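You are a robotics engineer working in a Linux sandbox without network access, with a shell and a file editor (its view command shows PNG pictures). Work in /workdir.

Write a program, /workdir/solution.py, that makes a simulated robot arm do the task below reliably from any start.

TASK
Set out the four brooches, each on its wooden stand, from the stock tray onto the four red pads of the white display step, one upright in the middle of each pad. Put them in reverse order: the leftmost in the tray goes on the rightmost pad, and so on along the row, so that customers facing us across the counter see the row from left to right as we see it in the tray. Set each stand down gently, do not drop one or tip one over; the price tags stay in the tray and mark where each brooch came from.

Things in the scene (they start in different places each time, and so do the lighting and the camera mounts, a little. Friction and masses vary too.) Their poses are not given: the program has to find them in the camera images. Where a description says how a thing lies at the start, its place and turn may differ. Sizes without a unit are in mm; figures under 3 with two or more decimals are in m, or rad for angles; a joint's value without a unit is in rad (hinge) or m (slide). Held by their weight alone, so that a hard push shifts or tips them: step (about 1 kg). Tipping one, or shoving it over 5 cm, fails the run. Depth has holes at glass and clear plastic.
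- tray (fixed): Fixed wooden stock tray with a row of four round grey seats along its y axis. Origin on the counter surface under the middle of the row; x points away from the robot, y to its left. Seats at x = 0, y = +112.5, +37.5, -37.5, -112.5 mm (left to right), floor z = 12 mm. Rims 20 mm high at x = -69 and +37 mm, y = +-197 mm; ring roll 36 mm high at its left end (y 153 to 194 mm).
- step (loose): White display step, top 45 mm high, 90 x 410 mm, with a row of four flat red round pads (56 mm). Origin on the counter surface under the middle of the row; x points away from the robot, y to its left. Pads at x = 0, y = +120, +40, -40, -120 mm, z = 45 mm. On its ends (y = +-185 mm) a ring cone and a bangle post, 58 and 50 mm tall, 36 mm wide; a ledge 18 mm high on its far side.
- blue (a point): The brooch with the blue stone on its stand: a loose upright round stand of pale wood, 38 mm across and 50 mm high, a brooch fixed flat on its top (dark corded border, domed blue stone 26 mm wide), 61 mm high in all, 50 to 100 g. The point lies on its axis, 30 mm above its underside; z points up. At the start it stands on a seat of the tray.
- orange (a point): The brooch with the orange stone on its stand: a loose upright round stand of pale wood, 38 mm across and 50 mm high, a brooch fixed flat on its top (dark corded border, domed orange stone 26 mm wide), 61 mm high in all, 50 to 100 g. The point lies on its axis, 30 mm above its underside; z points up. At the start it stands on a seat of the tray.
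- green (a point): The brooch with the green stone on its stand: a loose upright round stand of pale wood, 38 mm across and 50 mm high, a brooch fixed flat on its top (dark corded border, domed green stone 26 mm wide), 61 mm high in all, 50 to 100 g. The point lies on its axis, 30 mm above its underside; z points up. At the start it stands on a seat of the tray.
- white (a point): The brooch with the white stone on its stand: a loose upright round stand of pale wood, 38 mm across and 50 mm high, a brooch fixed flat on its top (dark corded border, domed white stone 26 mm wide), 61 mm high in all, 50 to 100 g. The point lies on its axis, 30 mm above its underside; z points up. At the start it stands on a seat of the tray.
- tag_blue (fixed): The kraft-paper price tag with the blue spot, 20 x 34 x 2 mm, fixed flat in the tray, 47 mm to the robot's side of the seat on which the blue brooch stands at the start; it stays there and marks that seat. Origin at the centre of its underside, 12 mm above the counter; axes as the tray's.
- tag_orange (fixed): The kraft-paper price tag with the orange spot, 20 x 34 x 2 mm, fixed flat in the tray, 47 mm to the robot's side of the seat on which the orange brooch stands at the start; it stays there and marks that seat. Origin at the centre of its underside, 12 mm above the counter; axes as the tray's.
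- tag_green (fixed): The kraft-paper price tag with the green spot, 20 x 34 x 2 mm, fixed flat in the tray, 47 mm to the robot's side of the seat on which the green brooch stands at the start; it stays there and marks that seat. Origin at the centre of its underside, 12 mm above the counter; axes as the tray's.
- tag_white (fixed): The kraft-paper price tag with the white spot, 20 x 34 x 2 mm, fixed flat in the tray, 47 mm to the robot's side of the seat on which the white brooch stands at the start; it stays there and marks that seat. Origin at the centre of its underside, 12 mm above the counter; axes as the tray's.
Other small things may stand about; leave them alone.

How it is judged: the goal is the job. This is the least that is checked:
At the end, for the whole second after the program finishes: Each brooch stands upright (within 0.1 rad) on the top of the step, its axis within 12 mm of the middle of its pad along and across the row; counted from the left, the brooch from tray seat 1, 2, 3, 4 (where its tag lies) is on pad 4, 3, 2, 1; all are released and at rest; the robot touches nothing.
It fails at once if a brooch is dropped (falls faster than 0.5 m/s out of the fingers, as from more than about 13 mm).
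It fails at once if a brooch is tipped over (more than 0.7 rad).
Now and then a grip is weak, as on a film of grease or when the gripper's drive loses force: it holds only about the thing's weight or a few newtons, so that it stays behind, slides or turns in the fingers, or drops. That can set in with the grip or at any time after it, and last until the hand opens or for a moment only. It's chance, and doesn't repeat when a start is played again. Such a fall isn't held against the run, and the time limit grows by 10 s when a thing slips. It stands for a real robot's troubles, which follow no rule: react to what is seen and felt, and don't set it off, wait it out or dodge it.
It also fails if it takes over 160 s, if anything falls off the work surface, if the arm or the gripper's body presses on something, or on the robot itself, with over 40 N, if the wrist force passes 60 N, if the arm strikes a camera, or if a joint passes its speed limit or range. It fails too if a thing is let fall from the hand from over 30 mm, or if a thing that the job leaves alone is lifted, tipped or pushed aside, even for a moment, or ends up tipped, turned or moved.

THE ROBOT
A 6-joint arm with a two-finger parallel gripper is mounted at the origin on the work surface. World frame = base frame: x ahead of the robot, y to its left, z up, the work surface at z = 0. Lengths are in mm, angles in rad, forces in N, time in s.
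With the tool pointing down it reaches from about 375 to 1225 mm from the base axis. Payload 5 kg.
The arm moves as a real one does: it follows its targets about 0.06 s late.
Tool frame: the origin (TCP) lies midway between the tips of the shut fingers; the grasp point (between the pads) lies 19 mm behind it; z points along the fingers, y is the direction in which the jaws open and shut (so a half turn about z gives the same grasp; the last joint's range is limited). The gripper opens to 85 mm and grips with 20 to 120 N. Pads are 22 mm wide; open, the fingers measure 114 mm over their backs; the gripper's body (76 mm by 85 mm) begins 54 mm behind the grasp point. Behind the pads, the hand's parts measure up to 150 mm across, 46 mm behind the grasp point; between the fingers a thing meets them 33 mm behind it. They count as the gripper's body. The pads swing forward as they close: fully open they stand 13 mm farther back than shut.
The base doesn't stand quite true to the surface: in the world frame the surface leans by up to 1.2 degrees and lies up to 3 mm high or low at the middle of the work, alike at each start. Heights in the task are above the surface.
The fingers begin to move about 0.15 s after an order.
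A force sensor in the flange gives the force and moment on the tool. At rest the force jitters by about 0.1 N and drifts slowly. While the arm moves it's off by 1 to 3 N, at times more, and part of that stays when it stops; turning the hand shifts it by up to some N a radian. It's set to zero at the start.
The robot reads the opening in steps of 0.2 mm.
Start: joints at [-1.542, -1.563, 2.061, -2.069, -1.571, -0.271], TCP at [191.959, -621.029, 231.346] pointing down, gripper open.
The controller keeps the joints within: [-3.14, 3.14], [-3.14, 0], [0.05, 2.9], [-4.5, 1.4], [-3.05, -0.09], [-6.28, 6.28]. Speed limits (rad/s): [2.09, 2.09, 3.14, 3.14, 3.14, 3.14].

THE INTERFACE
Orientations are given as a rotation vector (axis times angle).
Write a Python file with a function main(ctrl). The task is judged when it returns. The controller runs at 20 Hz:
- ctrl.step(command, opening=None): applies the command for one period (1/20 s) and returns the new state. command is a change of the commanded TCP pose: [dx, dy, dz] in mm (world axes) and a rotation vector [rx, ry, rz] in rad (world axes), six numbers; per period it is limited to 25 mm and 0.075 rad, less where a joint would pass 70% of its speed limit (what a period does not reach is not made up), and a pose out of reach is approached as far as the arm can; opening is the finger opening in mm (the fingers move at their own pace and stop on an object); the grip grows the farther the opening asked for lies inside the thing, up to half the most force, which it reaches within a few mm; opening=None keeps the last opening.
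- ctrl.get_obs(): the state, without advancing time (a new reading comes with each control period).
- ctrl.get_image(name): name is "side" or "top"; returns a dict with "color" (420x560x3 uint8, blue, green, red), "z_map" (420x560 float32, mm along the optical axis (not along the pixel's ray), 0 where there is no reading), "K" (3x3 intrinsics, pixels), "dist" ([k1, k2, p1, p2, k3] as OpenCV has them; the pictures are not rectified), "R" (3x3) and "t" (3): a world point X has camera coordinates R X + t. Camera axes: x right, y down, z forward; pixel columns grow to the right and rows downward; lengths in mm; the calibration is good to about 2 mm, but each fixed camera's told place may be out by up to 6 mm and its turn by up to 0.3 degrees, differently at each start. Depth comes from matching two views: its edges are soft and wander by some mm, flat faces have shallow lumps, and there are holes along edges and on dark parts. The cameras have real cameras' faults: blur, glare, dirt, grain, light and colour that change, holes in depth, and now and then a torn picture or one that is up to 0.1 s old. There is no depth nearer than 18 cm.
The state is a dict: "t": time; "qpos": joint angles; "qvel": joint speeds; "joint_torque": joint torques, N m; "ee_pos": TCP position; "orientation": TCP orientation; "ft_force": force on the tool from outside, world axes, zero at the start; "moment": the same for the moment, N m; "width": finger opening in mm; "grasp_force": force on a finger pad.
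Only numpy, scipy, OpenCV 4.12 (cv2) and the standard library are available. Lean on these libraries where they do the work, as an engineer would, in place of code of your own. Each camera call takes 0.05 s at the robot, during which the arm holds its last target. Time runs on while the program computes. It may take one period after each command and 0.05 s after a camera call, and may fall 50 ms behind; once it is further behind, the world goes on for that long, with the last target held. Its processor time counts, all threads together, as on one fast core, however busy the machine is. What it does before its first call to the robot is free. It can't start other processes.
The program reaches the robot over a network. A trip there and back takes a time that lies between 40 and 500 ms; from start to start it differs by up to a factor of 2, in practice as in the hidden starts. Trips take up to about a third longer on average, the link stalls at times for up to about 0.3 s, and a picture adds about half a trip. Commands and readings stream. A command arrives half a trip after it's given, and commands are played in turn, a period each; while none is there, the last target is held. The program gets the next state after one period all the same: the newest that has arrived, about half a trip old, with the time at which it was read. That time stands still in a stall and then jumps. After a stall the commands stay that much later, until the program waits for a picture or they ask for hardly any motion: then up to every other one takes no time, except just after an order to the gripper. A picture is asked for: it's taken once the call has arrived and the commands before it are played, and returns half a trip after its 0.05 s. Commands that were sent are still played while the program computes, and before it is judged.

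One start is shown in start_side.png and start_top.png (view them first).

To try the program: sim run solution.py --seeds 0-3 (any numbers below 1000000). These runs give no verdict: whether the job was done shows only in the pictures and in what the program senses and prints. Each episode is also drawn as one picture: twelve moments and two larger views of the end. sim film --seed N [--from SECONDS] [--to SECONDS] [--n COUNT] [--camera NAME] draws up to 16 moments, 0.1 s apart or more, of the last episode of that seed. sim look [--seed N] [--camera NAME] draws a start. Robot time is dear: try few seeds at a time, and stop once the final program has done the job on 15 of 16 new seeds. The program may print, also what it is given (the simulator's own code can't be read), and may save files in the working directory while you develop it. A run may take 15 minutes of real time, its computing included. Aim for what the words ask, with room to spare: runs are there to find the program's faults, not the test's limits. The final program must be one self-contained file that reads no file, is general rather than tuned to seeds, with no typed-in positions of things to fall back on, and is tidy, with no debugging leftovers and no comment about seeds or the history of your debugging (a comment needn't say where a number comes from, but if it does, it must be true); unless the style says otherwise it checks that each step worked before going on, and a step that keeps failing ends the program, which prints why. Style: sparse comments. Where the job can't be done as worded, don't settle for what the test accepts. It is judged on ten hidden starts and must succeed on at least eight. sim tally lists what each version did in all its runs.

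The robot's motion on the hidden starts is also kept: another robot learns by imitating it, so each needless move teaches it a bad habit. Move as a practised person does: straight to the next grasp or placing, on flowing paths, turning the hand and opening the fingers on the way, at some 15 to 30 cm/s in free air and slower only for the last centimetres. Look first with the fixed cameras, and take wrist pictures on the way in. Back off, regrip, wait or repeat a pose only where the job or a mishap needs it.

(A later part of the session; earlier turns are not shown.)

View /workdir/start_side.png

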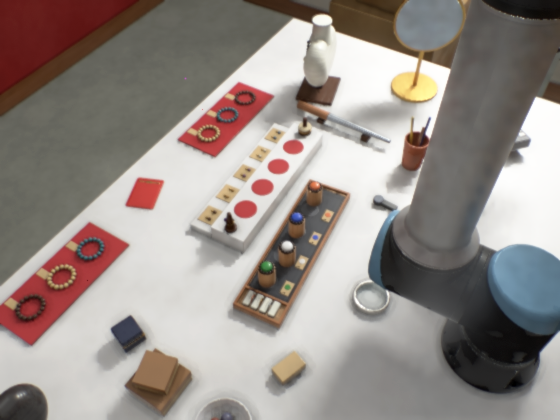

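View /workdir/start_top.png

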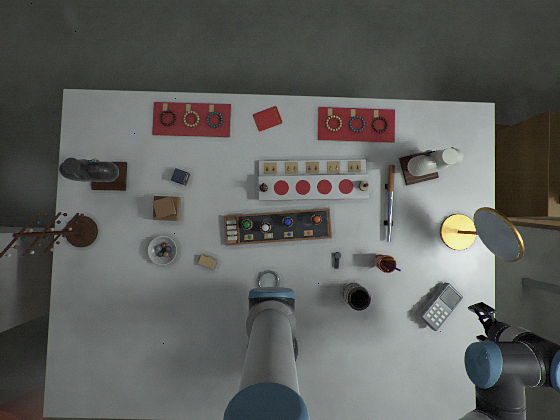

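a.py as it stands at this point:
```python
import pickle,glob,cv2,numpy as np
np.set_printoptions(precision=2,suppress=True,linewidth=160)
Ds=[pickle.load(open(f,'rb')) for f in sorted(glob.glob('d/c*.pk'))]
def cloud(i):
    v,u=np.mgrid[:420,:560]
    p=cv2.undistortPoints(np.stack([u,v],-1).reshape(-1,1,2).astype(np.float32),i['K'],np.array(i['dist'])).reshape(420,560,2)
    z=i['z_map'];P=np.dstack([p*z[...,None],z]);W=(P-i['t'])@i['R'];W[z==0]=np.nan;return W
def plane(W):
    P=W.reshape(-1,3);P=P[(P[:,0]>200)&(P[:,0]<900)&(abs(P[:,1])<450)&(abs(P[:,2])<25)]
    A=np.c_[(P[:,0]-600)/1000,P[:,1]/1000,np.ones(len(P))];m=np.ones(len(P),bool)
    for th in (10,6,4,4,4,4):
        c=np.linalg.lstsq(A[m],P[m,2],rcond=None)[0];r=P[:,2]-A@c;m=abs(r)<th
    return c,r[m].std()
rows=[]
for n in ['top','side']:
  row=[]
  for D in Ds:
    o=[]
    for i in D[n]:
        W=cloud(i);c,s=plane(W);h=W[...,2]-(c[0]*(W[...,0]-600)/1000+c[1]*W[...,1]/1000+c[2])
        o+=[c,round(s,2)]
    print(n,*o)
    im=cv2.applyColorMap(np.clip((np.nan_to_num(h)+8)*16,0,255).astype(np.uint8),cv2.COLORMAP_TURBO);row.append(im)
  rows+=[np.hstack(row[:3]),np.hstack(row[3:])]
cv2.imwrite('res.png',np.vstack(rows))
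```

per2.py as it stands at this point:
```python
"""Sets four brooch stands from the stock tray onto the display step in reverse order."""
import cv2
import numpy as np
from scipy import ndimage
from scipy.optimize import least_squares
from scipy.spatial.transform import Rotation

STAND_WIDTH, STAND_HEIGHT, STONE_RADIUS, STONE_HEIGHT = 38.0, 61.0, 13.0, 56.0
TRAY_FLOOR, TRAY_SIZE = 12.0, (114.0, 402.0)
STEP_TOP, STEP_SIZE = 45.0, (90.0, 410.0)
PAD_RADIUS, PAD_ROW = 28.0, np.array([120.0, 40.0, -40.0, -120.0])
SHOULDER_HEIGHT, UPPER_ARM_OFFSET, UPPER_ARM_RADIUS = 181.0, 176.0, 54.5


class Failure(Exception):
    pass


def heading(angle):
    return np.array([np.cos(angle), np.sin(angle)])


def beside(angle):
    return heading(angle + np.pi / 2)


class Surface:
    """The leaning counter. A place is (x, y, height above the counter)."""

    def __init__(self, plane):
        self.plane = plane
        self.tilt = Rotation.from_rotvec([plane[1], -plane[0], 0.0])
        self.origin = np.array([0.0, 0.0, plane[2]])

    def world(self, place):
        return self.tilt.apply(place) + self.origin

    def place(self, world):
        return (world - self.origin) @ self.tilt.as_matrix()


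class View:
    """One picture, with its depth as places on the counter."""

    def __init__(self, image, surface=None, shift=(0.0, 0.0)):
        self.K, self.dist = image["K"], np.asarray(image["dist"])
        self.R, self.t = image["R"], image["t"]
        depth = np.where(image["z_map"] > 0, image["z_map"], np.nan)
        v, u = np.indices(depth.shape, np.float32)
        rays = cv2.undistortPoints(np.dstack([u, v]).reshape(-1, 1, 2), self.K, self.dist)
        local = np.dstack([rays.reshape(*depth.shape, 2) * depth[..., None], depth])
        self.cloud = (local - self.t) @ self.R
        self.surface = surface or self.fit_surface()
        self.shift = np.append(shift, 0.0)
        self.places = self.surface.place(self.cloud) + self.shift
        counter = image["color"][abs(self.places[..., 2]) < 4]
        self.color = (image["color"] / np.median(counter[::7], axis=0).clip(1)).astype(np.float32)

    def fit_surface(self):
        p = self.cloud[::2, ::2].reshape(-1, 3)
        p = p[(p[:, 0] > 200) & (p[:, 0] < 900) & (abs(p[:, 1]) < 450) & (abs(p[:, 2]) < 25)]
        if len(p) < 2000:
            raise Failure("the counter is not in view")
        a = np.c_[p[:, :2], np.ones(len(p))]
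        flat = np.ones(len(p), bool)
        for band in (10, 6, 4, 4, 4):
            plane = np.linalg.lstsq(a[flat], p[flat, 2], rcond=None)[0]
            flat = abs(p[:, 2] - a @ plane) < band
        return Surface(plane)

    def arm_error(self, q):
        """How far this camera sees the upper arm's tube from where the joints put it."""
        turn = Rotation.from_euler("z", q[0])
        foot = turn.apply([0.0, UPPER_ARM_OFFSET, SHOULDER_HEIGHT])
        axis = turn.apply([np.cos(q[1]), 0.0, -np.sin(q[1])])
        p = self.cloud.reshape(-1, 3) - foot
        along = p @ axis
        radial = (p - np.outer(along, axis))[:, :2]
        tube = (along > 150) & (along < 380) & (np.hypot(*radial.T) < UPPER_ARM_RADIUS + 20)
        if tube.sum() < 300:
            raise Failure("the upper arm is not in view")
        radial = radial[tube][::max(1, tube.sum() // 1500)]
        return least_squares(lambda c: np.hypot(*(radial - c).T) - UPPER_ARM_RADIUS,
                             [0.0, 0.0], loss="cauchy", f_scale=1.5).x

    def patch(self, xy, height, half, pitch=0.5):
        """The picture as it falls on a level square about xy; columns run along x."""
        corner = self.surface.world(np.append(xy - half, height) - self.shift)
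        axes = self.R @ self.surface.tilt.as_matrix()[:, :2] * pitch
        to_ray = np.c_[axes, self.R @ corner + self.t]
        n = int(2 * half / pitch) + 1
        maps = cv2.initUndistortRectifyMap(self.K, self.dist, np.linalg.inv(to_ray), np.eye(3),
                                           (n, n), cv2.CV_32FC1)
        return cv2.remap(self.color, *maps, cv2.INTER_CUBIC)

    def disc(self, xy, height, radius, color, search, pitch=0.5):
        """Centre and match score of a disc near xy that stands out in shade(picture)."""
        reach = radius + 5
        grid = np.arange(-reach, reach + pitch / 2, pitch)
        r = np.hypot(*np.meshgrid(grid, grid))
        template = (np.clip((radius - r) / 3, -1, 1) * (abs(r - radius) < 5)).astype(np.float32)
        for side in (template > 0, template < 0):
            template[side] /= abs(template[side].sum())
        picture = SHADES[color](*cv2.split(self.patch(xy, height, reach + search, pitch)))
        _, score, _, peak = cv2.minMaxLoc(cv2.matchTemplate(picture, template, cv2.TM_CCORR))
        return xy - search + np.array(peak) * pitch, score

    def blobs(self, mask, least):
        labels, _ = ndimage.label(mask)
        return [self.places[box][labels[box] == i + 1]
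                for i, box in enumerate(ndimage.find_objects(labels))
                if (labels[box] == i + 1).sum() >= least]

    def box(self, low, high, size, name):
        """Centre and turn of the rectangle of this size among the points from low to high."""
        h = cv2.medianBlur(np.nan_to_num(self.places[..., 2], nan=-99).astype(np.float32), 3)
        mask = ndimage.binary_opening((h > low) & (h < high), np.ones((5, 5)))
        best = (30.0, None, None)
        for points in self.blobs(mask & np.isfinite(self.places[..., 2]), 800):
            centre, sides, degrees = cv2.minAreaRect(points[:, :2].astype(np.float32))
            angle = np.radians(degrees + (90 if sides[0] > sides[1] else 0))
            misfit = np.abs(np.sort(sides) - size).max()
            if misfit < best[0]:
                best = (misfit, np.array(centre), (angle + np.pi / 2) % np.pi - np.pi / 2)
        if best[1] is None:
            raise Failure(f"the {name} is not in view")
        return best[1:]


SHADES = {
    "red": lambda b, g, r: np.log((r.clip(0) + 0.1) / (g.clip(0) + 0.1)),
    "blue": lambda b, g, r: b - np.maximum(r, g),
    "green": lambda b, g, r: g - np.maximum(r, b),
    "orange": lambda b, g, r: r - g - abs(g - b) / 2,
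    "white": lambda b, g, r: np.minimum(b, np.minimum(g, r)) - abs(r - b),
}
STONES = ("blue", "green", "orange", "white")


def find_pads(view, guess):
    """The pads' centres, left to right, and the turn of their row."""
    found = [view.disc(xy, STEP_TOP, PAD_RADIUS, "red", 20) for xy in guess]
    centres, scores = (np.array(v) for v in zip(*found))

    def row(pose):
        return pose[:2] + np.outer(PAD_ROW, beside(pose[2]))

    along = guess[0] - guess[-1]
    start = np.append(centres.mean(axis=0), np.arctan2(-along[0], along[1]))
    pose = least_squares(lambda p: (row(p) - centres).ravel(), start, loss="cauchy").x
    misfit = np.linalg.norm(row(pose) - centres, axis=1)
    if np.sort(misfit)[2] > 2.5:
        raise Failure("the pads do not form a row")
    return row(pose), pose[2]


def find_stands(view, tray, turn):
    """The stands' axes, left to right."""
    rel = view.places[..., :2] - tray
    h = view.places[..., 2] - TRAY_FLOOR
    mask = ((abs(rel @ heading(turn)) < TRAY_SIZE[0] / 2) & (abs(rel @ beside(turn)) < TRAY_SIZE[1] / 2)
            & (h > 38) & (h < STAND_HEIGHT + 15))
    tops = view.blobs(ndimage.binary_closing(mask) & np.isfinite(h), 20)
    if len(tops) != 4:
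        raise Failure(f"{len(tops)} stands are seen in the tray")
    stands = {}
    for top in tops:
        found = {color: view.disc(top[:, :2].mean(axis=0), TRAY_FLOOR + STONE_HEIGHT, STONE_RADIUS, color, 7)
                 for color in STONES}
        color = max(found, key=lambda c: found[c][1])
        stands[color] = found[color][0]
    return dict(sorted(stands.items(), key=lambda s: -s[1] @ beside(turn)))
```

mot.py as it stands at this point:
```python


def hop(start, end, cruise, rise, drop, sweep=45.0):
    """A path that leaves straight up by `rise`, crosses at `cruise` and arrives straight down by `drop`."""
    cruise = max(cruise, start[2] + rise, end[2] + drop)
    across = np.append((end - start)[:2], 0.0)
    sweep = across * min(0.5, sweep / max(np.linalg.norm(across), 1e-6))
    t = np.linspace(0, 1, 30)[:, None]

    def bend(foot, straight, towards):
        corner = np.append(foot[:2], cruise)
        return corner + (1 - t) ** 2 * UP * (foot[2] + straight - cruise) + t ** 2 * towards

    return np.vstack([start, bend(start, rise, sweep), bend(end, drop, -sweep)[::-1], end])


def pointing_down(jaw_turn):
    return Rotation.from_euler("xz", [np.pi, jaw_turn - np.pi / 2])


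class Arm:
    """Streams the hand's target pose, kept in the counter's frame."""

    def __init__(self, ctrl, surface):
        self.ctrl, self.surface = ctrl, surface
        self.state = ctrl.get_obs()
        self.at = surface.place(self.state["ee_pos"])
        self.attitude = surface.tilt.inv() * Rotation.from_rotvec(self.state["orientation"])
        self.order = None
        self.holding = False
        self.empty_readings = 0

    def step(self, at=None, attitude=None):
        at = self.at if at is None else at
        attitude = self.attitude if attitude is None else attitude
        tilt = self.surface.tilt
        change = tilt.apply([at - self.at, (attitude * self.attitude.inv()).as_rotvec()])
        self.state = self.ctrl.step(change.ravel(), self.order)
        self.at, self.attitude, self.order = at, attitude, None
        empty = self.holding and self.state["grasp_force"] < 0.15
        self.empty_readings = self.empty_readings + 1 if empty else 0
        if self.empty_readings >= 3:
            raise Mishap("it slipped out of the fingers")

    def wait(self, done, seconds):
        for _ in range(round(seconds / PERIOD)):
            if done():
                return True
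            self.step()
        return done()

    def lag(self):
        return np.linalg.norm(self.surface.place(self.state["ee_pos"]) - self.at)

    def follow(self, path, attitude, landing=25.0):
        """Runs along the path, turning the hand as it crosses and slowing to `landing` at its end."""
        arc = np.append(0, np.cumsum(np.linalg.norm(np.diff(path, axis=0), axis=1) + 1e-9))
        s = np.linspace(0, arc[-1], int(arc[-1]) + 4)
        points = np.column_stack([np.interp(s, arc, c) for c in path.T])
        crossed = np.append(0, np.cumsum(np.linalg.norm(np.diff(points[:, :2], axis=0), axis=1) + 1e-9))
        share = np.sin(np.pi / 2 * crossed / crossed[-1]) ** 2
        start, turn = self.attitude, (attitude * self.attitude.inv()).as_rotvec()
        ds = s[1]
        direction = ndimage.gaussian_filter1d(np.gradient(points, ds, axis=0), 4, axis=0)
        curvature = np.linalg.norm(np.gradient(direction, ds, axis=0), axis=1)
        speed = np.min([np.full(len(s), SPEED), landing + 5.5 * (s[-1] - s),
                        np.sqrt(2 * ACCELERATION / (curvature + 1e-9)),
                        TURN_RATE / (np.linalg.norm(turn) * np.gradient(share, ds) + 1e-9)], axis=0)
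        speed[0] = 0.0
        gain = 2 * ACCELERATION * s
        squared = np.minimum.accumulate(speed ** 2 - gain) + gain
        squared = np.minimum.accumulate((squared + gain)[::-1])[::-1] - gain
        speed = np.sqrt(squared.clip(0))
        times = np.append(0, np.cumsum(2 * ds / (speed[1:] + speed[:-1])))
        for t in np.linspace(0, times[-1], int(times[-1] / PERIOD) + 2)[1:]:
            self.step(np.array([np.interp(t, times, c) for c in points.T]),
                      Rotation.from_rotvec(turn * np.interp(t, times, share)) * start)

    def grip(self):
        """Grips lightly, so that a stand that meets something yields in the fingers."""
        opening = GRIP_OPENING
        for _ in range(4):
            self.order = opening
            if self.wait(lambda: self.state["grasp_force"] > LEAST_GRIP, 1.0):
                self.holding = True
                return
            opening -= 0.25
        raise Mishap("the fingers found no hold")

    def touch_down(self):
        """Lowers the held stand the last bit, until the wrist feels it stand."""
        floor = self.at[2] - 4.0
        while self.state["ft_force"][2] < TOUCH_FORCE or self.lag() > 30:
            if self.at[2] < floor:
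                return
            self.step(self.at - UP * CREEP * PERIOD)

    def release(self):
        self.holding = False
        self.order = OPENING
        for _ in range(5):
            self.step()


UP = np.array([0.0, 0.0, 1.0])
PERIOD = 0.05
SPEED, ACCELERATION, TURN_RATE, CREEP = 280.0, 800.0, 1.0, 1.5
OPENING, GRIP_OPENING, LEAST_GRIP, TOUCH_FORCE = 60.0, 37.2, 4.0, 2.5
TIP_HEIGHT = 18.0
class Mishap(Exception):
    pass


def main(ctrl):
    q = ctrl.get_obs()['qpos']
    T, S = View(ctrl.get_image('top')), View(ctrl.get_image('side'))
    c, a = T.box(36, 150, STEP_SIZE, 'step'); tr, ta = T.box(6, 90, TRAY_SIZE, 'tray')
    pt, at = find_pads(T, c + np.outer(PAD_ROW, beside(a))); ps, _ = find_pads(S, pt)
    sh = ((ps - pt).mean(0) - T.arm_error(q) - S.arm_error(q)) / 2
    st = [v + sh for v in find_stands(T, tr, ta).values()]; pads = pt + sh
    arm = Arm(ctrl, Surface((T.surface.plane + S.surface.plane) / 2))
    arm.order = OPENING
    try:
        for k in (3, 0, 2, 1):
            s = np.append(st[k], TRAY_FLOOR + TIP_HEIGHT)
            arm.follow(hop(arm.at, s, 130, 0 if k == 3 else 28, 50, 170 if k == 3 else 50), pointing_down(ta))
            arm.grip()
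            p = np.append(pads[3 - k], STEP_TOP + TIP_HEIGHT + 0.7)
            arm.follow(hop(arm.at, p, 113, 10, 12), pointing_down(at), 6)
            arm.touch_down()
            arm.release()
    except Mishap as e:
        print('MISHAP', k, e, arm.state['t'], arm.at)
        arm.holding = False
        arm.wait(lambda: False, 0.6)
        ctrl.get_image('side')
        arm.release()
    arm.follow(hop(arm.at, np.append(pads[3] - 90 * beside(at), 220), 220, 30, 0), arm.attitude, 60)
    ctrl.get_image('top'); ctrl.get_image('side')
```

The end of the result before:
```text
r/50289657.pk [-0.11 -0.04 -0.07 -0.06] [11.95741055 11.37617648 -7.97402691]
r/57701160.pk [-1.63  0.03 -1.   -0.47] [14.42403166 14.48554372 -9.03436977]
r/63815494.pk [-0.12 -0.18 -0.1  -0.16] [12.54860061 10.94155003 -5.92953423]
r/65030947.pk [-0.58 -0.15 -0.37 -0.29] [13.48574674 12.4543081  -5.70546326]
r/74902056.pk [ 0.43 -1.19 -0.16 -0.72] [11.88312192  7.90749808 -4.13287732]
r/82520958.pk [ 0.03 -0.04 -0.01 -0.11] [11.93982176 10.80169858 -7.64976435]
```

```bash
cd /workdir; cat > solution.py <<'E'
"""Sets four brooch stands from the stock tray onto the display step, in reverse order."""
from collections import Counter, deque
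from typing import NamedTuple

import cv2
import numpy as np
from scipy import ndimage
from scipy.optimize import least_squares
from scipy.spatial.transform import Rotation

STAND_RADIUS, STAND_HEIGHT, STONE_RADIUS, STONE_HEIGHT = 19.0, 61.0, 13.0, 56.0
TRAY_FLOOR, TRAY_SIZE = 12.0, np.array([114.0, 402.0])
STEP_TOP, STEP_SIZE = 45.0, np.array([90.0, 410.0])
PAD_RADIUS, PAD_ROW, POST_ROW = 28.0, np.array([120.0, 40.0, -40.0, -120.0]), np.array([185.0, -185.0])
PAD_TOLERANCE = 8.0

SHOULDER_HEIGHT, UPPER_ARM_OFFSET, UPPER_ARM_RADIUS = 181.0, 176.0, 54.5
WRIST_TO_TIP, LEAST_REACH, PADS_TO_TIP = 290.0, 375.0, 19.0
# Half sizes along the tool's x and y, and the span behind the tip: fingers, links, body.
HAND_BOXES = ((13, 45, -2, 40), (22, 70, 40, 110), (45, 50, 70, 300))

PERIOD = 0.05
SPEED, ACCELERATION, TURN_RATE, CREEP = 280.0, 800.0, 1.2, 1.5
OPENING, NARROW_OPENING, GRIP_OPENINGS = 60.0, 48.0, (37.2, 36.9)
LEAST_GRIP, NO_GRIP, TOUCH_FORCE = 4.0, 0.15, 2.5
GRIP_HEIGHT, CLEARANCE, TRAVEL_HEIGHT, LOOKOUT_HEIGHT = 37.0, 22.0, 130.0, 230.0
TRIES = 4

UP = np.array([0.0, 0.0, 1.0])
STONES = ("blue", "green", "orange", "white")
SHADES = {
    "blue": lambda b, g, r: b - np.maximum(r, g),
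    "green": lambda b, g, r: g - np.maximum(r, b),
    "orange": lambda b, g, r: r - g - abs(g - b) / 2,
    "white": lambda b, g, r: np.minimum(b, np.minimum(g, r)) - abs(r - b),
    "red": lambda b, g, r: np.log((r.clip(0) + 0.1) / (g.clip(0) + 0.1)),
    "wood": lambda b, g, r: np.minimum(r - b, 3 * (g - b)),
    "dark": lambda b, g, r: -np.maximum(b, np.maximum(g, r)),
}


class Failure(Exception):
    """Ends the program."""


class Unseen(Failure):
    """Another picture may do better."""


class Mishap(Exception):
    """Calls for a new look and another try."""


class Stand(NamedTuple):
    foot: np.ndarray
    lying: float | None = None  # if it lies, the heading from its foot to its stone


def heading(angle):
    return np.array([np.cos(angle), np.sin(angle)])


def beside(angle):
    return heading(angle + np.pi / 2)


def wrap(angle, period):
    return (angle + period / 2) % period - period / 2


def distance(a, b):
    return np.linalg.norm(a[..., :2] - b[..., :2], axis=-1)


# ---------------------------------------------------------------- seeing

class Surface:
    """The leaning counter. A place is (x, y, height above the counter)."""

    def __init__(self, plane):
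        self.plane = plane
        self.tilt = Rotation.from_rotvec([plane[1], -plane[0], 0.0]).as_matrix()
        self.origin = UP * plane[2]

    def place(self, world):
        return (world - self.origin) @ self.tilt

    @classmethod
    def fit(cls, cloud):
        p = cloud[::2, ::2].reshape(-1, 3)
        p = p[(p[:, 0] > 200) & (p[:, 0] < 900) & (abs(p[:, 1]) < 450) & (abs(p[:, 2]) < 25)]
        if len(p) < 2000:
            raise Unseen("the counter is not in view")
        a = np.c_[p[:, :2], np.ones(len(p))]
        flat = np.ones(len(p), bool)
        for band in (10, 6, 4, 4, 4):
            plane = np.linalg.lstsq(a[flat], p[flat, 2], rcond=None)[0]
            flat = abs(p[:, 2] - a @ plane) < band
        return cls(plane)


class View:
    """One picture, white-balanced on the counter, with its depth as places."""

    def __init__(self, image, like=None):
        self.K, self.dist = image["K"], np.asarray(image["dist"])
        self.depth = np.where(image["z_map"] > 0, image["z_map"], np.nan).astype(np.float32)
        v, u = np.indices(self.depth.shape, np.float32)
        rays = cv2.undistortPoints(np.dstack([u, v]).reshape(-1, 1, 2), self.K, self.dist)
        local = np.dstack([rays.reshape(*u.shape, 2) * self.depth[..., None], self.depth])
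        self.cloud = (local - image["t"]) @ image["R"]
        self.surface = like.surface if like else Surface.fit(self.cloud)
        self.R = image["R"] @ self.surface.tilt
        self.t = image["R"] @ self.surface.origin + image["t"]
        self.places = self.surface.place(self.cloud)
        self.shift = np.zeros(3)
        if like:
            self.move(like.shift[:2])
        counter = image["color"][abs(self.places[..., 2]) < 4]
        if len(counter) < 2000:
            raise Unseen("the counter is not in view")
        self.color = (image["color"] / np.median(counter[::7], axis=0).clip(1)).astype(np.float32)

    def move(self, xy):
        """Corrects the camera's told place along the counter."""
        self.shift = np.append(xy, 0.0)
        self.places += self.shift
        self.t = self.t - self.R @ self.shift

    def arm_error(self, q):
        """How far this camera sees the upper arm's tube from where the joints put it."""
        turn = Rotation.from_euler("z", q[0])
        axis = turn.apply([np.cos(q[1]), 0.0, -np.sin(q[1])])
        p = self.cloud.reshape(-1, 3) - turn.apply([0.0, UPPER_ARM_OFFSET, SHOULDER_HEIGHT])
        along = p @ axis
        radial = (p - np.outer(along, axis))[:, :2]
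        radial = radial[(along > 150) & (along < 380) & (np.hypot(*radial.T) < UPPER_ARM_RADIUS + 20)]
        if len(radial) < 300:
            raise Unseen("the upper arm is not in view")
        return least_squares(lambda c: distance(radial, c) - UPPER_ARM_RADIUS,
                             [0.0, 0.0], loss="cauchy", f_scale=1.5).x

    def patch(self, xy, height, half, pitch):
        """The picture as it falls on a level square about xy; columns run along x."""
        to_ray = np.c_[self.R[:, :2] * pitch, self.R @ np.append(xy - half, height) + self.t]
        n = int(2 * half / pitch) + 1
        maps = cv2.initUndistortRectifyMap(self.K, self.dist, np.linalg.inv(to_ray), np.eye(3),
                                           (n, n), cv2.CV_32FC1)
        return cv2.remap(self.color, *maps, cv2.INTER_CUBIC)

    def disc(self, xy, height, radius, shade, search, pitch=0.5):
        """Centre and contrast of a disc of this shade near xy."""
        reach = radius + 5
        grid = np.arange(-reach, reach + pitch / 2, pitch)
        r = np.hypot(*np.meshgrid(grid, grid))
        template = (np.clip((radius - r) / 3, -1, 1) * (abs(r - radius) < 5)).astype(np.float32)
        for side in (template > 0, template < 0):
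            template[side] /= abs(template[side].sum())
        picture = SHADES[shade](*cv2.split(self.patch(xy, height, reach + search, pitch)))
        _, contrast, _, peak = cv2.minMaxLoc(cv2.matchTemplate(picture, template, cv2.TM_CCORR))
        return xy - search + np.array(peak) * pitch, contrast

    def blobs(self, mask, least):
        labels, _ = ndimage.label(mask & np.isfinite(self.depth))
        found = (self.places[box][labels[box] == i + 1] for i, box in enumerate(ndimage.find_objects(labels)))
        return [points for points in found if len(points) >= least]

    def slab(self, low, high, size, name, cell=4.0):
        """Centre and turn of the rectangle of this size whose top lies between low and high."""
        p = self.places[(self.places[..., 2] > low) & (self.places[..., 2] < high)][:, :2]
        p = p[np.hypot(*p.T) < 1100]
        inner, outer = (tuple(int(n) | 1 for n in (size[::-1] + margin) / cell) for margin in (0, 24))
        best = (size.prod() / 40, None, None)
        for turn in np.arange(-0.6, 0.61, 0.025):
            axes = np.array([heading(turn), beside(turn)])
            cells = np.round(p @ axes.T / cell).astype(int)
            corner = cells.min(axis=0)
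            count = np.zeros(np.ptp(cells, axis=0) + 1, np.float32)
            np.add.at(count, tuple((cells - corner).T), 1)
            inside, around = (cv2.boxFilter(count, -1, box, normalize=False, borderType=cv2.BORDER_CONSTANT)
                              for box in (inner, outer))
            _, score, _, peak = cv2.minMaxLoc(2 * inside - around)
            if score > best[0]:
                best = (score, (corner + peak[::-1]) * cell @ axes, turn)
        if best[1] is None:
            raise Unseen(f"the {name} is not in view")
        return best[1:]

    def pads(self, centre, turn):
        """Centre and turn of the row of pads, from a rough guess."""
        seen = np.array([self.disc(xy, STEP_TOP, PAD_RADIUS, "red", 20)[0]
                         for xy in centre + np.outer(PAD_ROW, beside(turn))])
        fit = least_squares(lambda p: (p[:2] + np.outer(PAD_ROW, beside(p[2])) - seen).ravel(),
                            np.append(centre, turn), loss="cauchy")
        if np.sum(np.hypot(*fit.fun.reshape(-1, 2).T) < 2.5) < 3:
            raise Unseen("the pads are not clear in the picture")
        return fit.x[:2], fit.x[2]

    def upright_stands(self, mask, ground):
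        """The upright stands whose tops are in the mask, by the colour of their stones."""
        best = {}
        for top in self.blobs(ndimage.binary_closing(mask), 15):
            xy = top[:, :2].mean(axis=0)
            floor = ground(xy)
            if abs(np.percentile(top[:, 2], 90) - floor - STONE_HEIGHT) > 9:
                continue
            found = {color: self.disc(xy, floor + STONE_HEIGHT, STONE_RADIUS, color, 9) for color in STONES}
            color = max(found, key=lambda c: found[c][1])
            xy, contrast = found[color]
            if contrast > best.get(color, (0.1,))[0]:
                best[color] = (contrast, Stand(np.append(xy, floor)))
        return {color: stand for color, (_, stand) in best.items()}

    def sample(self, places, normals):
        """Colour and depth misfit at points of a model, and which of them face the camera."""
        local = places @ self.R.T + self.t
        pixels = cv2.projectPoints(local.reshape(-1, 3), np.zeros(3), np.zeros(3), self.K, self.dist)[0]
        pixels = pixels.reshape(*places.shape[:2], 2).astype(np.float32)
        misfit = abs(cv2.remap(self.depth, pixels, None, cv2.INTER_NEAREST) - local[..., 2])
        facing = np.sum(normals @ self.R.T * local, axis=-1) < -0.3 * np.linalg.norm(local, axis=-1)
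        return cv2.remap(self.color, pixels, None, cv2.INTER_LINEAR), np.nan_to_num(misfit, nan=6), facing


def lying_match(views, color, height, poses):
    """How well a lying stand fits the pictures at each pose (x, y of its middle, heading)."""
    rings = [(0, 12, -1.0, "wood")] + [(u, 19, 0.0, "wood") for u in (4, 17, 30, 45)]
    rings += [(52, 18, 0.3, "dark"), (57, 10, 0.6, color), (60, 5, 0.9, color)]
    along, radius, slope, shade = (np.repeat(column, 10) for column in zip(*rings))
    angle = np.tile(np.linspace(-0.6, np.pi + 0.6, 10), len(rings))
    axis, across = (np.c_[f(poses[:, 2]).T, np.zeros(len(poses))][:, None] for f in (heading, beside))
    outward = np.cos(angle)[:, None] * across + np.sin(angle)[:, None] * UP
    middle = np.c_[poses[:, :2], np.full(len(poses), height)][:, None]
    places = middle + (along - STAND_HEIGHT / 2)[:, None] * axis + radius[:, None] * outward
    normals = slope[:, None] * axis + np.sqrt(1 - slope ** 2)[:, None] * outward
    seen, misfit, facing = (np.hstack(v) for v in zip(*(view.sample(places, normals) for view in views)))

    def mean(values, where):
        return (values * where).sum(axis=1) / where.sum(axis=1).clip(1)

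    score = -mean(misfit.clip(0, 12), facing) / 6
    for name, weight in (("wood", 3.0), ("dark", 1.0), (color, 0.5 if color == "white" else 1.5)):
        score += weight * mean(SHADES[name](*cv2.split(seen)), facing & (np.tile(shade, len(views)) == name))
    return score


def fit_lying(views, color, blob):
    height = np.percentile(blob[:, 2], 85) - STAND_RADIUS
    pose = np.append(blob[:, :2].mean(axis=0), 0.0)
    for shift, turns in ((5.0, np.arange(20) * np.pi / 10), (2.5, np.arange(-2, 3) * 0.1),
                         (1.0, np.arange(-2, 3) * 0.04)):
        poses = pose + np.array([(x, y, a) for x in (-shift, 0, shift) for y in (-shift, 0, shift) for a in turns])
        scores = lying_match(views, color, height, poses)
        pose = poses[scores.argmax()]
    return scores.max(), Stand(np.append(pose[:2] - heading(pose[2]) * STAND_HEIGHT / 2, height), pose[2])


def persist(look):
    for _ in range(TRIES - 1):
        try:
            return look()
        except Unseen:
            pass
    return look()


class Scene:
    """Where the step, the tray and the stands are, and where each stand belongs."""

    def __init__(self, ctrl):
        self.ctrl = ctrl
        q = ctrl.get_obs()["qpos"]
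        top, side = self.top, self.side = View(ctrl.get_image("top")), View(ctrl.get_image("side"))
        centre, turn = top.pads(*top.slab(STEP_TOP - 7, STEP_TOP + 7, STEP_SIZE, "step"))
        side_centre, side_turn = side.pads(centre, turn)

        # The upper arm's place is known, so it shows how far each camera is out.
        estimates = np.array([centre - top.arm_error(q), side_centre - side.arm_error(q)])
        if distance(*estimates) > 14:
            raise Unseen("the cameras disagree about the step")
        step, self.step_turn = estimates.mean(axis=0), (turn + side_turn) / 2
        top.move(step - centre)
        side.move(step - side_centre)
        self.surface = Surface((top.surface.plane + side.surface.plane) / 2)
        self.pads = [np.append(step + y * beside(self.step_turn), STEP_TOP) for y in PAD_ROW]
        self.posts = [np.append(step + y * beside(self.step_turn), STEP_TOP) for y in POST_ROW]

        tray, self.tray_turn = top.slab(TRAY_FLOOR - 6, TRAY_FLOOR + 18, TRAY_SIZE, "tray")
        axes = np.array([heading(self.tray_turn), beside(self.tray_turn)])
        in_tray = np.all(abs((top.places[..., :2] - tray) @ axes.T) < TRAY_SIZE / 2, axis=-1)
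        self.stands = top.upright_stands(in_tray & (top.places[..., 2] > TRAY_FLOOR + 38), lambda xy: TRAY_FLOOR)
        if len(self.stands) < len(STONES):
            raise Unseen(f"only these stands are seen in the tray: {list(self.stands)}")
        gaps = [distance(side.disc(s.foot[:2], TRAY_FLOOR + STONE_HEIGHT, STONE_RADIUS, color, 9)[0], s.foot)
                for color, s in self.stands.items()]
        if np.sum(np.array(gaps) > 5) > 1:
            raise Unseen("the cameras disagree about the stands")

        row = sorted(self.stands, key=lambda color: -self.stands[color].foot[:2] @ axes[1])
        self.goals = dict(zip(row, self.pads[::-1]))
        self.order = [row[i] for i in (3, 0, 2, 1)]
        self.starts = {color: stand.foot for color, stand in self.stands.items()}
        self.obstacles = top.places[np.isfinite(top.depth)]
        self.bare = top.places.copy()
        for foot in self.starts.values():
            self.bare[distance(top.places, foot) < STAND_RADIUS + 9, 2] = TRAY_FLOOR

    def ground(self, xy):
        heights = self.bare[distance(self.bare, xy) < 15, 2]
        return np.median(heights) if len(heights) else 0.0

    def survey(self):
        """Finds the stands again, wherever they stand or lie."""
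        top = View(self.ctrl.get_image("top"), self.top)
        h = top.places[..., 2]
        robot = ndimage.binary_dilation(h > 150, iterations=3)
        background = ndimage.maximum_filter(np.nan_to_num(self.bare[..., 2]), 3)
        rise = np.where(robot | (h < 15), 0, np.nan_to_num(h - background))
        stands = top.upright_stands(rise > 42, self.ground)
        missing = [color for color in STONES if color not in stands]
        if missing:
            views = top, View(self.ctrl.get_image("side"), self.side)
            rest = ndimage.binary_opening(ndimage.binary_closing(rise > 15), np.ones((3, 3)))
            for stand in stands.values():
                rest &= distance(top.places, stand.foot) > STAND_RADIUS + 5
            blobs = [blob for blob in top.blobs(rest, 70) if len(blob) < 330]
            for color in missing:
                if not blobs:
                    raise Unseen(f"the {color} stand is not in view")
                fits = [fit_lying(views, color, blob) for blob in blobs]
                best = np.argmax([score for score, _ in fits])
                stands[color] = fits[best][1]
                blobs.pop(best)
        rolling = [color for color in missing if distance(stands[color].foot, self.stands[color].foot) > 5]
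        self.stands, self.obstacles = stands, top.places[np.isfinite(h) & ~robot]
        if rolling:
            raise Unseen(f"the {rolling[0]} stand does not come to rest")

    def at(self, color, foot):
        stand = self.stands[color]
        return stand.lying is None and distance(stand.foot, foot) < PAD_TOLERANCE

    def next_stand(self):
        """Strays come first, unless their pad is taken."""
        def rank(color):
            taken = any(distance(s.foot, self.goals[color]) < 50 for c, s in self.stands.items() if c != color)
            return taken, self.at(color, self.starts[color])

        return min((c for c in self.order if not self.at(c, self.goals[c])), key=rank, default=None)

    def tallest_between(self, color, start, end):
        """The highest thing that this stand passes when carried straight from start to end."""
        line = np.linspace(start, end, 60)
        feet = self.posts + [stand.foot for c, stand in self.stands.items() if c != color]
        return max([STEP_TOP] + [foot[2] + STAND_HEIGHT for foot in feet if distance(line, foot).min() < 62])


# ---------------------------------------------------------------- moving

def attitude(jaw_turn, lean=0.0, towards=0.0):
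    """A hand that points down, leaning towards a heading, as (swing x, swing y, twist)."""
    return np.append(lean * beside(towards), jaw_turn)


def rotation(att):
    return Rotation.from_rotvec([att[0], att[1], 0.0]) * Rotation.from_euler("xz", [np.pi, att[2] - np.pi / 2])


def hop(start, end, cruise, rise, drop, sweep=45.0):
    """A path that leaves straight up by `rise`, crosses at `cruise` and arrives straight down by `drop`."""
    cruise = max(cruise, start[2] + rise, end[2] + drop)
    across = np.append((end - start)[:2], 0.0)
    across *= min(0.5, sweep / max(np.linalg.norm(across), 1e-6))
    t = np.linspace(0, 1, 30)[:, None]

    def bend(foot, straight, towards):
        return np.append(foot[:2], cruise) + (1 - t) ** 2 * UP * (foot[2] + straight - cruise) + t ** 2 * towards

    return np.vstack([start, bend(start, rise, across), bend(end, drop, -across)[::-1], end])


class Arm:
    """Streams the hand's target pose, kept as a place and an attitude."""

    def __init__(self, ctrl, surface):
        self.ctrl, self.surface = ctrl, surface
        self.state = ctrl.get_obs()
        self.at = surface.place(self.state["ee_pos"])
        self.rotation = Rotation.from_matrix(surface.tilt).inv() * Rotation.from_rotvec(self.state["orientation"])
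        jaw = self.rotation.apply([0.0, 1.0, 0.0])
        self.attitude = attitude(np.arctan2(-jaw[1], -jaw[0]))
        self.opening = None
        self.held_at = None
        self.open_by = np.inf
        self.vertical_forces = deque(maxlen=30)

    def step(self, at=None, att=None):
        at, att = self.at if at is None else at, self.attitude if att is None else att
        turned = rotation(att)
        change = np.array([at - self.at, (turned * self.rotation.inv()).as_rotvec()]) @ self.surface.tilt.T
        self.state = self.ctrl.step(change.ravel(), self.opening)
        self.at, self.attitude, self.rotation, self.opening = at, att, turned, None
        self.vertical_forces.append(self.state["ft_force"][2])
        self.watch_fingers()

    def watch_fingers(self):
        now = self.state["t"]
        if self.state["width"] > NARROW_OPENING - 3:
            self.open_by = np.inf
        if now > self.open_by:
            raise Failure("the fingers do not open")
        if self.held_at is not None:
            if self.state["grasp_force"] > NO_GRIP:
                self.held_at = now
            elif now > self.held_at + 0.12:
                self.held_at = None
                raise Mishap("it slipped out of the fingers")

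    def wait(self, done, seconds):
        for _ in range(round(seconds / PERIOD)):
            if done():
                break
            self.step()
        return done()

    def lag(self):
        return np.linalg.norm(self.surface.place(self.state["ee_pos"]) - self.at)

    def follow(self, path, att, landing, arrive_with=None):
        """Runs along the path, turning between its straight ends and slowing to the speed `landing`."""
        arc = np.append(0, np.cumsum(np.linalg.norm(np.diff(path, axis=0), axis=1) + 1e-3))
        s, ds = np.linspace(0, arc[-1], int(arc[-1]) + 4, retstep=True)
        points = np.column_stack([np.interp(s, arc, c) for c in path.T])
        share = np.sin(np.interp(s, arc[[1, -2]], [0, np.pi / 2])) ** 2
        start, turn = self.attitude, att - self.attitude
        direction = ndimage.gaussian_filter1d(np.gradient(points, ds, axis=0), 4, axis=0)
        curvature = np.linalg.norm(np.gradient(direction, ds, axis=0), axis=1)
        turning = np.linalg.norm(turn * [2, 2, 1]) * np.gradient(share, ds)
        speed = np.min([np.full(len(s), SPEED), landing + 5.5 * (s[-1] - s),
                        np.sqrt(2 * ACCELERATION / (curvature + 1e-9)), TURN_RATE / (turning + 1e-9)], axis=0)
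        speed[0] = 0.0
        gain = 2 * ACCELERATION * s
        squared = np.minimum.accumulate(speed ** 2 - gain) + gain
        squared = np.minimum.accumulate((squared + gain)[::-1])[::-1] - gain
        speed = np.sqrt(squared.clip(0))
        times = np.append(0, np.cumsum(2 * ds / (speed[1:] + speed[:-1])))
        ticks = np.linspace(0, times[-1], int(times[-1] / PERIOD) + 2)[1:]
        for i, t in enumerate(ticks):
            if arrive_with and i == max(0, len(ticks) - 3):
                self.opening = arrive_with
            self.step(np.array([np.interp(t, times, c) for c in points.T]), start + turn * np.interp(t, times, share))

    def take(self, path, att):
        """Grips lightly, so that a stand that meets something yields in the fingers."""
        def gripped():
            return self.state["grasp_force"] > LEAST_GRIP

        self.follow(path, att, 25.0, arrive_with=GRIP_OPENINGS[0])
        self.wait(lambda: self.state["width"] < 2 * STAND_RADIUS + 0.5, 2.5)
        if not self.wait(gripped, 0.4):
            self.opening = GRIP_OPENINGS[1]
            self.wait(gripped, 1.2)
        if not gripped() or self.state["width"] > 2 * STAND_RADIUS + 2:
            self.release(OPENING)
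            raise Mishap("the fingers found no good hold")
        self.held_at = self.state["t"]

    def touch_down(self, reach):
        """Lowers the held stand until the wrist feels it stand, by `reach` at most."""
        lowest = self.at[2] - reach
        free = np.median(list(self.vertical_forces)[-12:])
        while self.lag() > 4 or self.state["ft_force"][2] < min(free, 3.0) + TOUCH_FORCE:
            if self.at[2] < lowest:
                return False
            self.step(self.at - UP * CREEP * PERIOD)
        return True

    def release(self, opening):
        self.held_at, self.opening, self.open_by = None, opening, self.state["t"] + 2.0
        for _ in range(5):
            self.step()


# ---------------------------------------------------------------- the job

def choose_grasp(scene, color):
    """Tip place and attitude to take the stand, and the attitude in which to set it down."""
    foot, lying = scene.stands[color]
    options = []
    if lying is None:
        centre = foot + UP * GRIP_HEIGHT
        for extra in sorted(np.arange(-5, 7) * np.pi / 12, key=abs):
            options.append((attitude(scene.tray_turn + extra), attitude(scene.step_turn)))
        body = foot[None]
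    else:
        axis = np.append(heading(lying), 0.0)
        centre = foot + axis * 32 + UP * 6
        twist = wrap(lying + np.pi / 2, np.pi)
        twist_upright = wrap(twist + scene.step_turn + np.pi - lying, 2 * np.pi)
        for lean in np.radians([30, 20, 40, 10]):
            options.append((attitude(twist, lean, lying), attitude(twist_upright, np.pi / 2 - lean, scene.step_turn)))
        body = foot + np.outer(np.linspace(12, 46, 5), axis)

    others = scene.obstacles[distance(scene.obstacles, centre) < 250]
    others = others[distance(others[:, None], body).min(axis=1) > STAND_RADIUS + 7]
    for take, put in options:
        tool = rotation(take).as_matrix()
        tip = centre + tool[:, 2] * PADS_TO_TIP
        if scene.at(color, scene.starts[color]):
            return tip, take, put
        x, y, z = ((others - tip) @ tool).T
        hits = sum(np.sum((abs(x) < dx) & (abs(y) < dy) & (-z > near) & (-z < far))
                   for dx, dy, near, far in HAND_BOXES)
        if hits < 6 and np.hypot(*(tip - tool[:, 2] * WRIST_TO_TIP)[:2]) > LEAST_REACH:
            return tip, take, put
    raise Failure(f"the hand has no room to take the {color} stand")


def set_out(arm, scene, color):
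    foot, lying = scene.stands[color]
    pad = scene.goals[color]
    tip, take, put = choose_grasp(scene, color)
    goal = pad + (rotation(put) * rotation(take).inv()).apply(tip - foot)

    if arm.at[2] > TRAVEL_HEIGHT:
        approach = hop(arm.at, tip, arm.at[2], 0, 50 if lying is None else 90, sweep=170)
    elif lying is None and not arm.attitude[:2].any():
        approach = hop(arm.at, tip, TRAVEL_HEIGHT, 28, 50)
    else:
        approach = hop(arm.at, tip, LOOKOUT_HEIGHT, 70, 90)
    arm.opening = OPENING if arm.at[2] > TRAVEL_HEIGHT else None
    arm.take(approach, take)

    if lying is None:
        cruise = scene.tallest_between(color, foot, pad) + CLEARANCE + tip[2] - foot[2]
        arm.follow(hop(tip, goal + UP * 0.2, cruise, 10, 12), put, 6.0)
    else:
        arm.follow(hop(tip, goal + UP * 2, LOOKOUT_HEIGHT, 110, 90), put, 6.0)
    felt = arm.touch_down(4.0 if lying is None else 9.0)
    arm.release(OPENING if lying is None else NARROW_OPENING)
    scene.stands[color] = Stand(pad)
    if lying is not None or not felt:
        look(arm, scene)


def look(arm, scene, everywhere=True):
    """Draws the hand back to the right, out of the cameras' way, and surveys the scene."""
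    things = scene.pads + (list(scene.starts.values()) if everywhere else [])
    xy = np.array([scene.pads[-1][0], min(p[1] for p in things) - (190 if everywhere else 150)])
    nearby = scene.bare[distance(scene.bare, xy) < 110, 2]
    height = max(LOOKOUT_HEIGHT, np.percentile(nearby, 99.5) + 60)
    rise = np.clip(TRAVEL_HEIGHT - arm.at[2], 0, 70 if arm.attitude[:2].any() else 45)
    arm.follow(hop(arm.at, np.append(xy, height), height, rise, 0, sweep=110), attitude(arm.attitude[2]), 30.0)
    if everywhere:
        persist(scene.survey)
    else:
        try:
            scene.survey()
        except Unseen:
            look(arm, scene)


def run(ctrl):
    scene = persist(lambda: Scene(ctrl))
    arm = Arm(ctrl, scene.surface)
    tries = Counter()
    while color := scene.next_stand():
        tries[color] += 1
        if tries[color] > TRIES:
            raise Failure(f"the {color} stand is not on its pad after {TRIES} tries")
        try:
            set_out(arm, scene, color)
        except Mishap as mishap:
            print(f"{color} stand: {mishap}")
            look(arm, scene)
        if scene.next_stand() is None and arm.at[2] < TRAVEL_HEIGHT:
            look(arm, scene, everywhere=False)
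    offsets = {color: round(float(distance(scene.stands[color].foot, pad)), 1) for color, pad in scene.goals.items()}
    print(f"done; mm from the middle of each pad: {offsets}")


def main(ctrl):
    cv2.setNumThreads(1)
    try:
        run(ctrl)
    except Failure as failure:
        print(f"stopped: {failure}")
E
cat > off.py <<'E'
from solution import *
import pickle,glob,time,sys
np.set_printoptions(precision=1,suppress=True,linewidth=200)
q=np.array([-1.542,-1.5633,2.061,-2.069,-1.571,-.271])
class C:
    def __init__(s,d):s.d=d
    def get_obs(s):return dict(qpos=q)
    def get_image(s,n):return s.d[n]
if __name__=='__main__':
  for f in sorted(glob.glob('d/c*.pk')):
    D=pickle.load(open(f,'rb'));t=time.process_time()
    s=Scene(C({n:D[n][0] for n in D}));P=s.top.places
    m=(P[...,2]>130)&(P[...,0]>500)&(P[...,0]<800)&(P[...,1]<0)
    print(f,'%.2f'%(time.process_time()-t),list(s.goals),'%.3f %.3f'%(s.tray_turn,s.step_turn),s.pads[-1],'bust',P[m][:,1].max().round(),P[m][:,2].max().round())
  for f in sorted(glob.glob('r/*.pk')):
    L,I=pickle.load(open(f,'rb'));c=C({n:i for n,k,i in I[:2]});s=Scene(c);c.d={n:i for n,k,i in I}
    try:s.survey();print(f,[(k,s.stands[k].foot-p,s.stands[k].lying) for k,p in s.goals.items()])
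    except Unseen as e:print(f,e)
E
python3 off.py
```

```text
d/c00_0.pk 1.99 ['blue', 'green', 'orange', 'white'] 0.025 -0.082 [631.2 -92.4  45. ] bust -526.0 306.0
d/c01_0.pk 2.35 ['white', 'blue', 'orange', 'green'] -0.100 -0.106 [617.2   2.5  45. ] bust -502.0 305.0
d/c02_0.pk 1.52 ['green', 'white', 'blue', 'orange'] -0.125 0.053 [656.   31.7  45. ] bust -579.0 303.0
d/c03_0.pk 1.05 ['white', 'blue', 'orange', 'green'] 0.100 -0.021 [ 625.1 -223.2   45. ] bust -519.0 305.0
d/c04_0.pk 1.04 ['white', 'orange', 'green', 'blue'] -0.100 -0.079 [ 651.9 -247.8   45. ] bust -510.0 300.0
d/c05_0.pk 1.62 ['green', 'white', 'orange', 'blue'] -0.075 -0.109 [ 638.4 -239.7   45. ] bust -477.0 301.0
d/c06_1584.pk 1.17 ['orange', 'white', 'blue', 'green'] -0.025 -0.041 [ 633.8 -124.    45. ] bust -504.0 307.0
d/c07_6294.pk 1.04 ['green', 'orange', 'white', 'blue'] 0.050 0.102 [655.  -21.2  45. ] bust -527.0 305.0
d/c08_4197.pk 1.45 ['orange', 'green', 'white', 'blue'] 0.075 -0.032 [ 652.7 -180.9   45. ] bust -577.0 302.0
d/c09_3015.pk 1.04 ['blue', 'orange', 'green', 'white'] -0.075 0.080 [677.2  -8.8  45. ] bust -518.0 308.0
d/c10_4416.pk 1.11 ['green', 'white', 'orange', 'blue'] -0.100 0.082 [ 635.2 -130.9   45. ] bust -535.0 301.0
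d/c11_4989.pk 1.05 ['orange', 'blue', 'white', 'green'] -0.050 -0.119 [612.8 -45.2  45. ] bust -584.0 304.0
d/c12_4281.pk 1.06 ['blue', 'green', 'orange', 'white'] -0.075 -0.092 [ 605.5 -245.7   45. ] bust -519.0 304.0
d/c13_2039.pk 1.07 ['green', 'blue', 'orange', 'white'] -0.125 -0.086 [619.7   6.7  45. ] bust -545.0 305.0
d/c14_3519.pk 1.09 ['blue', 'green', 'white', 'orange'] 0.075 0.056 [621.7 -20.9  45. ] bust -561.0 308.0
d/c15_485.pk 1.09 ['green', 'white', 'blue', 'orange'] -0.125 -0.038 [ 651.7 -252.7   45. ] bust -533.0 307.0
d/c16_6731.pk 1.11 ['orange', 'white', 'blue', 'green'] -0.025 -18.823 [ 635.9 -240.4   45. ] bust -537.0 306.0
d/c17_9935.pk 1.16 ['orange', 'green', 'white', 'blue'] -0.050 0.085 [ 647.6 -215.5   45. ] bust -505.0 304.0
r/50289657.pk [('blue', array([-1.3,  0.3,  0.3]), None), ('green', array([ 0.5, -1.3, -1.2]), None), ('orange', array([-0.3, -0.3, -0.6]), None), ('white', array([-0.5, -1.9,  0.7]), None)]
r/57701160.pk [('white', array([ 0.6, -1.1, -0.8]), None), ('green', array([ 1.6, -1.4, -0.1]), None), ('orange', array([ 0.2,  0.3, -1.2]), None), ('blue', array([ 0.2, -1.6, -0.5]), None)]
r/63815494.pk [('white', array([-0.7,  1. , -0.5]), None), ('blue', array([-0.8,  0.5, -0.6]), None), ('orange', array([-2.3,  0.3, -0.9]), None), ('green', array([-0.3, -1.5, -1.6]), None)]
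r/65030947.pk the white stand is not in view
r/74902056.pk [('orange', array([ 0.5, -0.1, -0.4]), None), ('blue', array([0. , 0.3, 1.6]), None), ('white', array([ 1. , -0.5, -0.4]), None), ('green', array([1.4, 0.7, 0.6]), None)]
r/82520958.pk [('white', array([-1.5,  0.8, -1.3]), None), ('blue', array([-2.3, -1. , -1.9]), None), ('orange', array([-3.2, -0.1,  1.1]), None), ('green', array([-1.3, -2. , -0.9]), None)]
```

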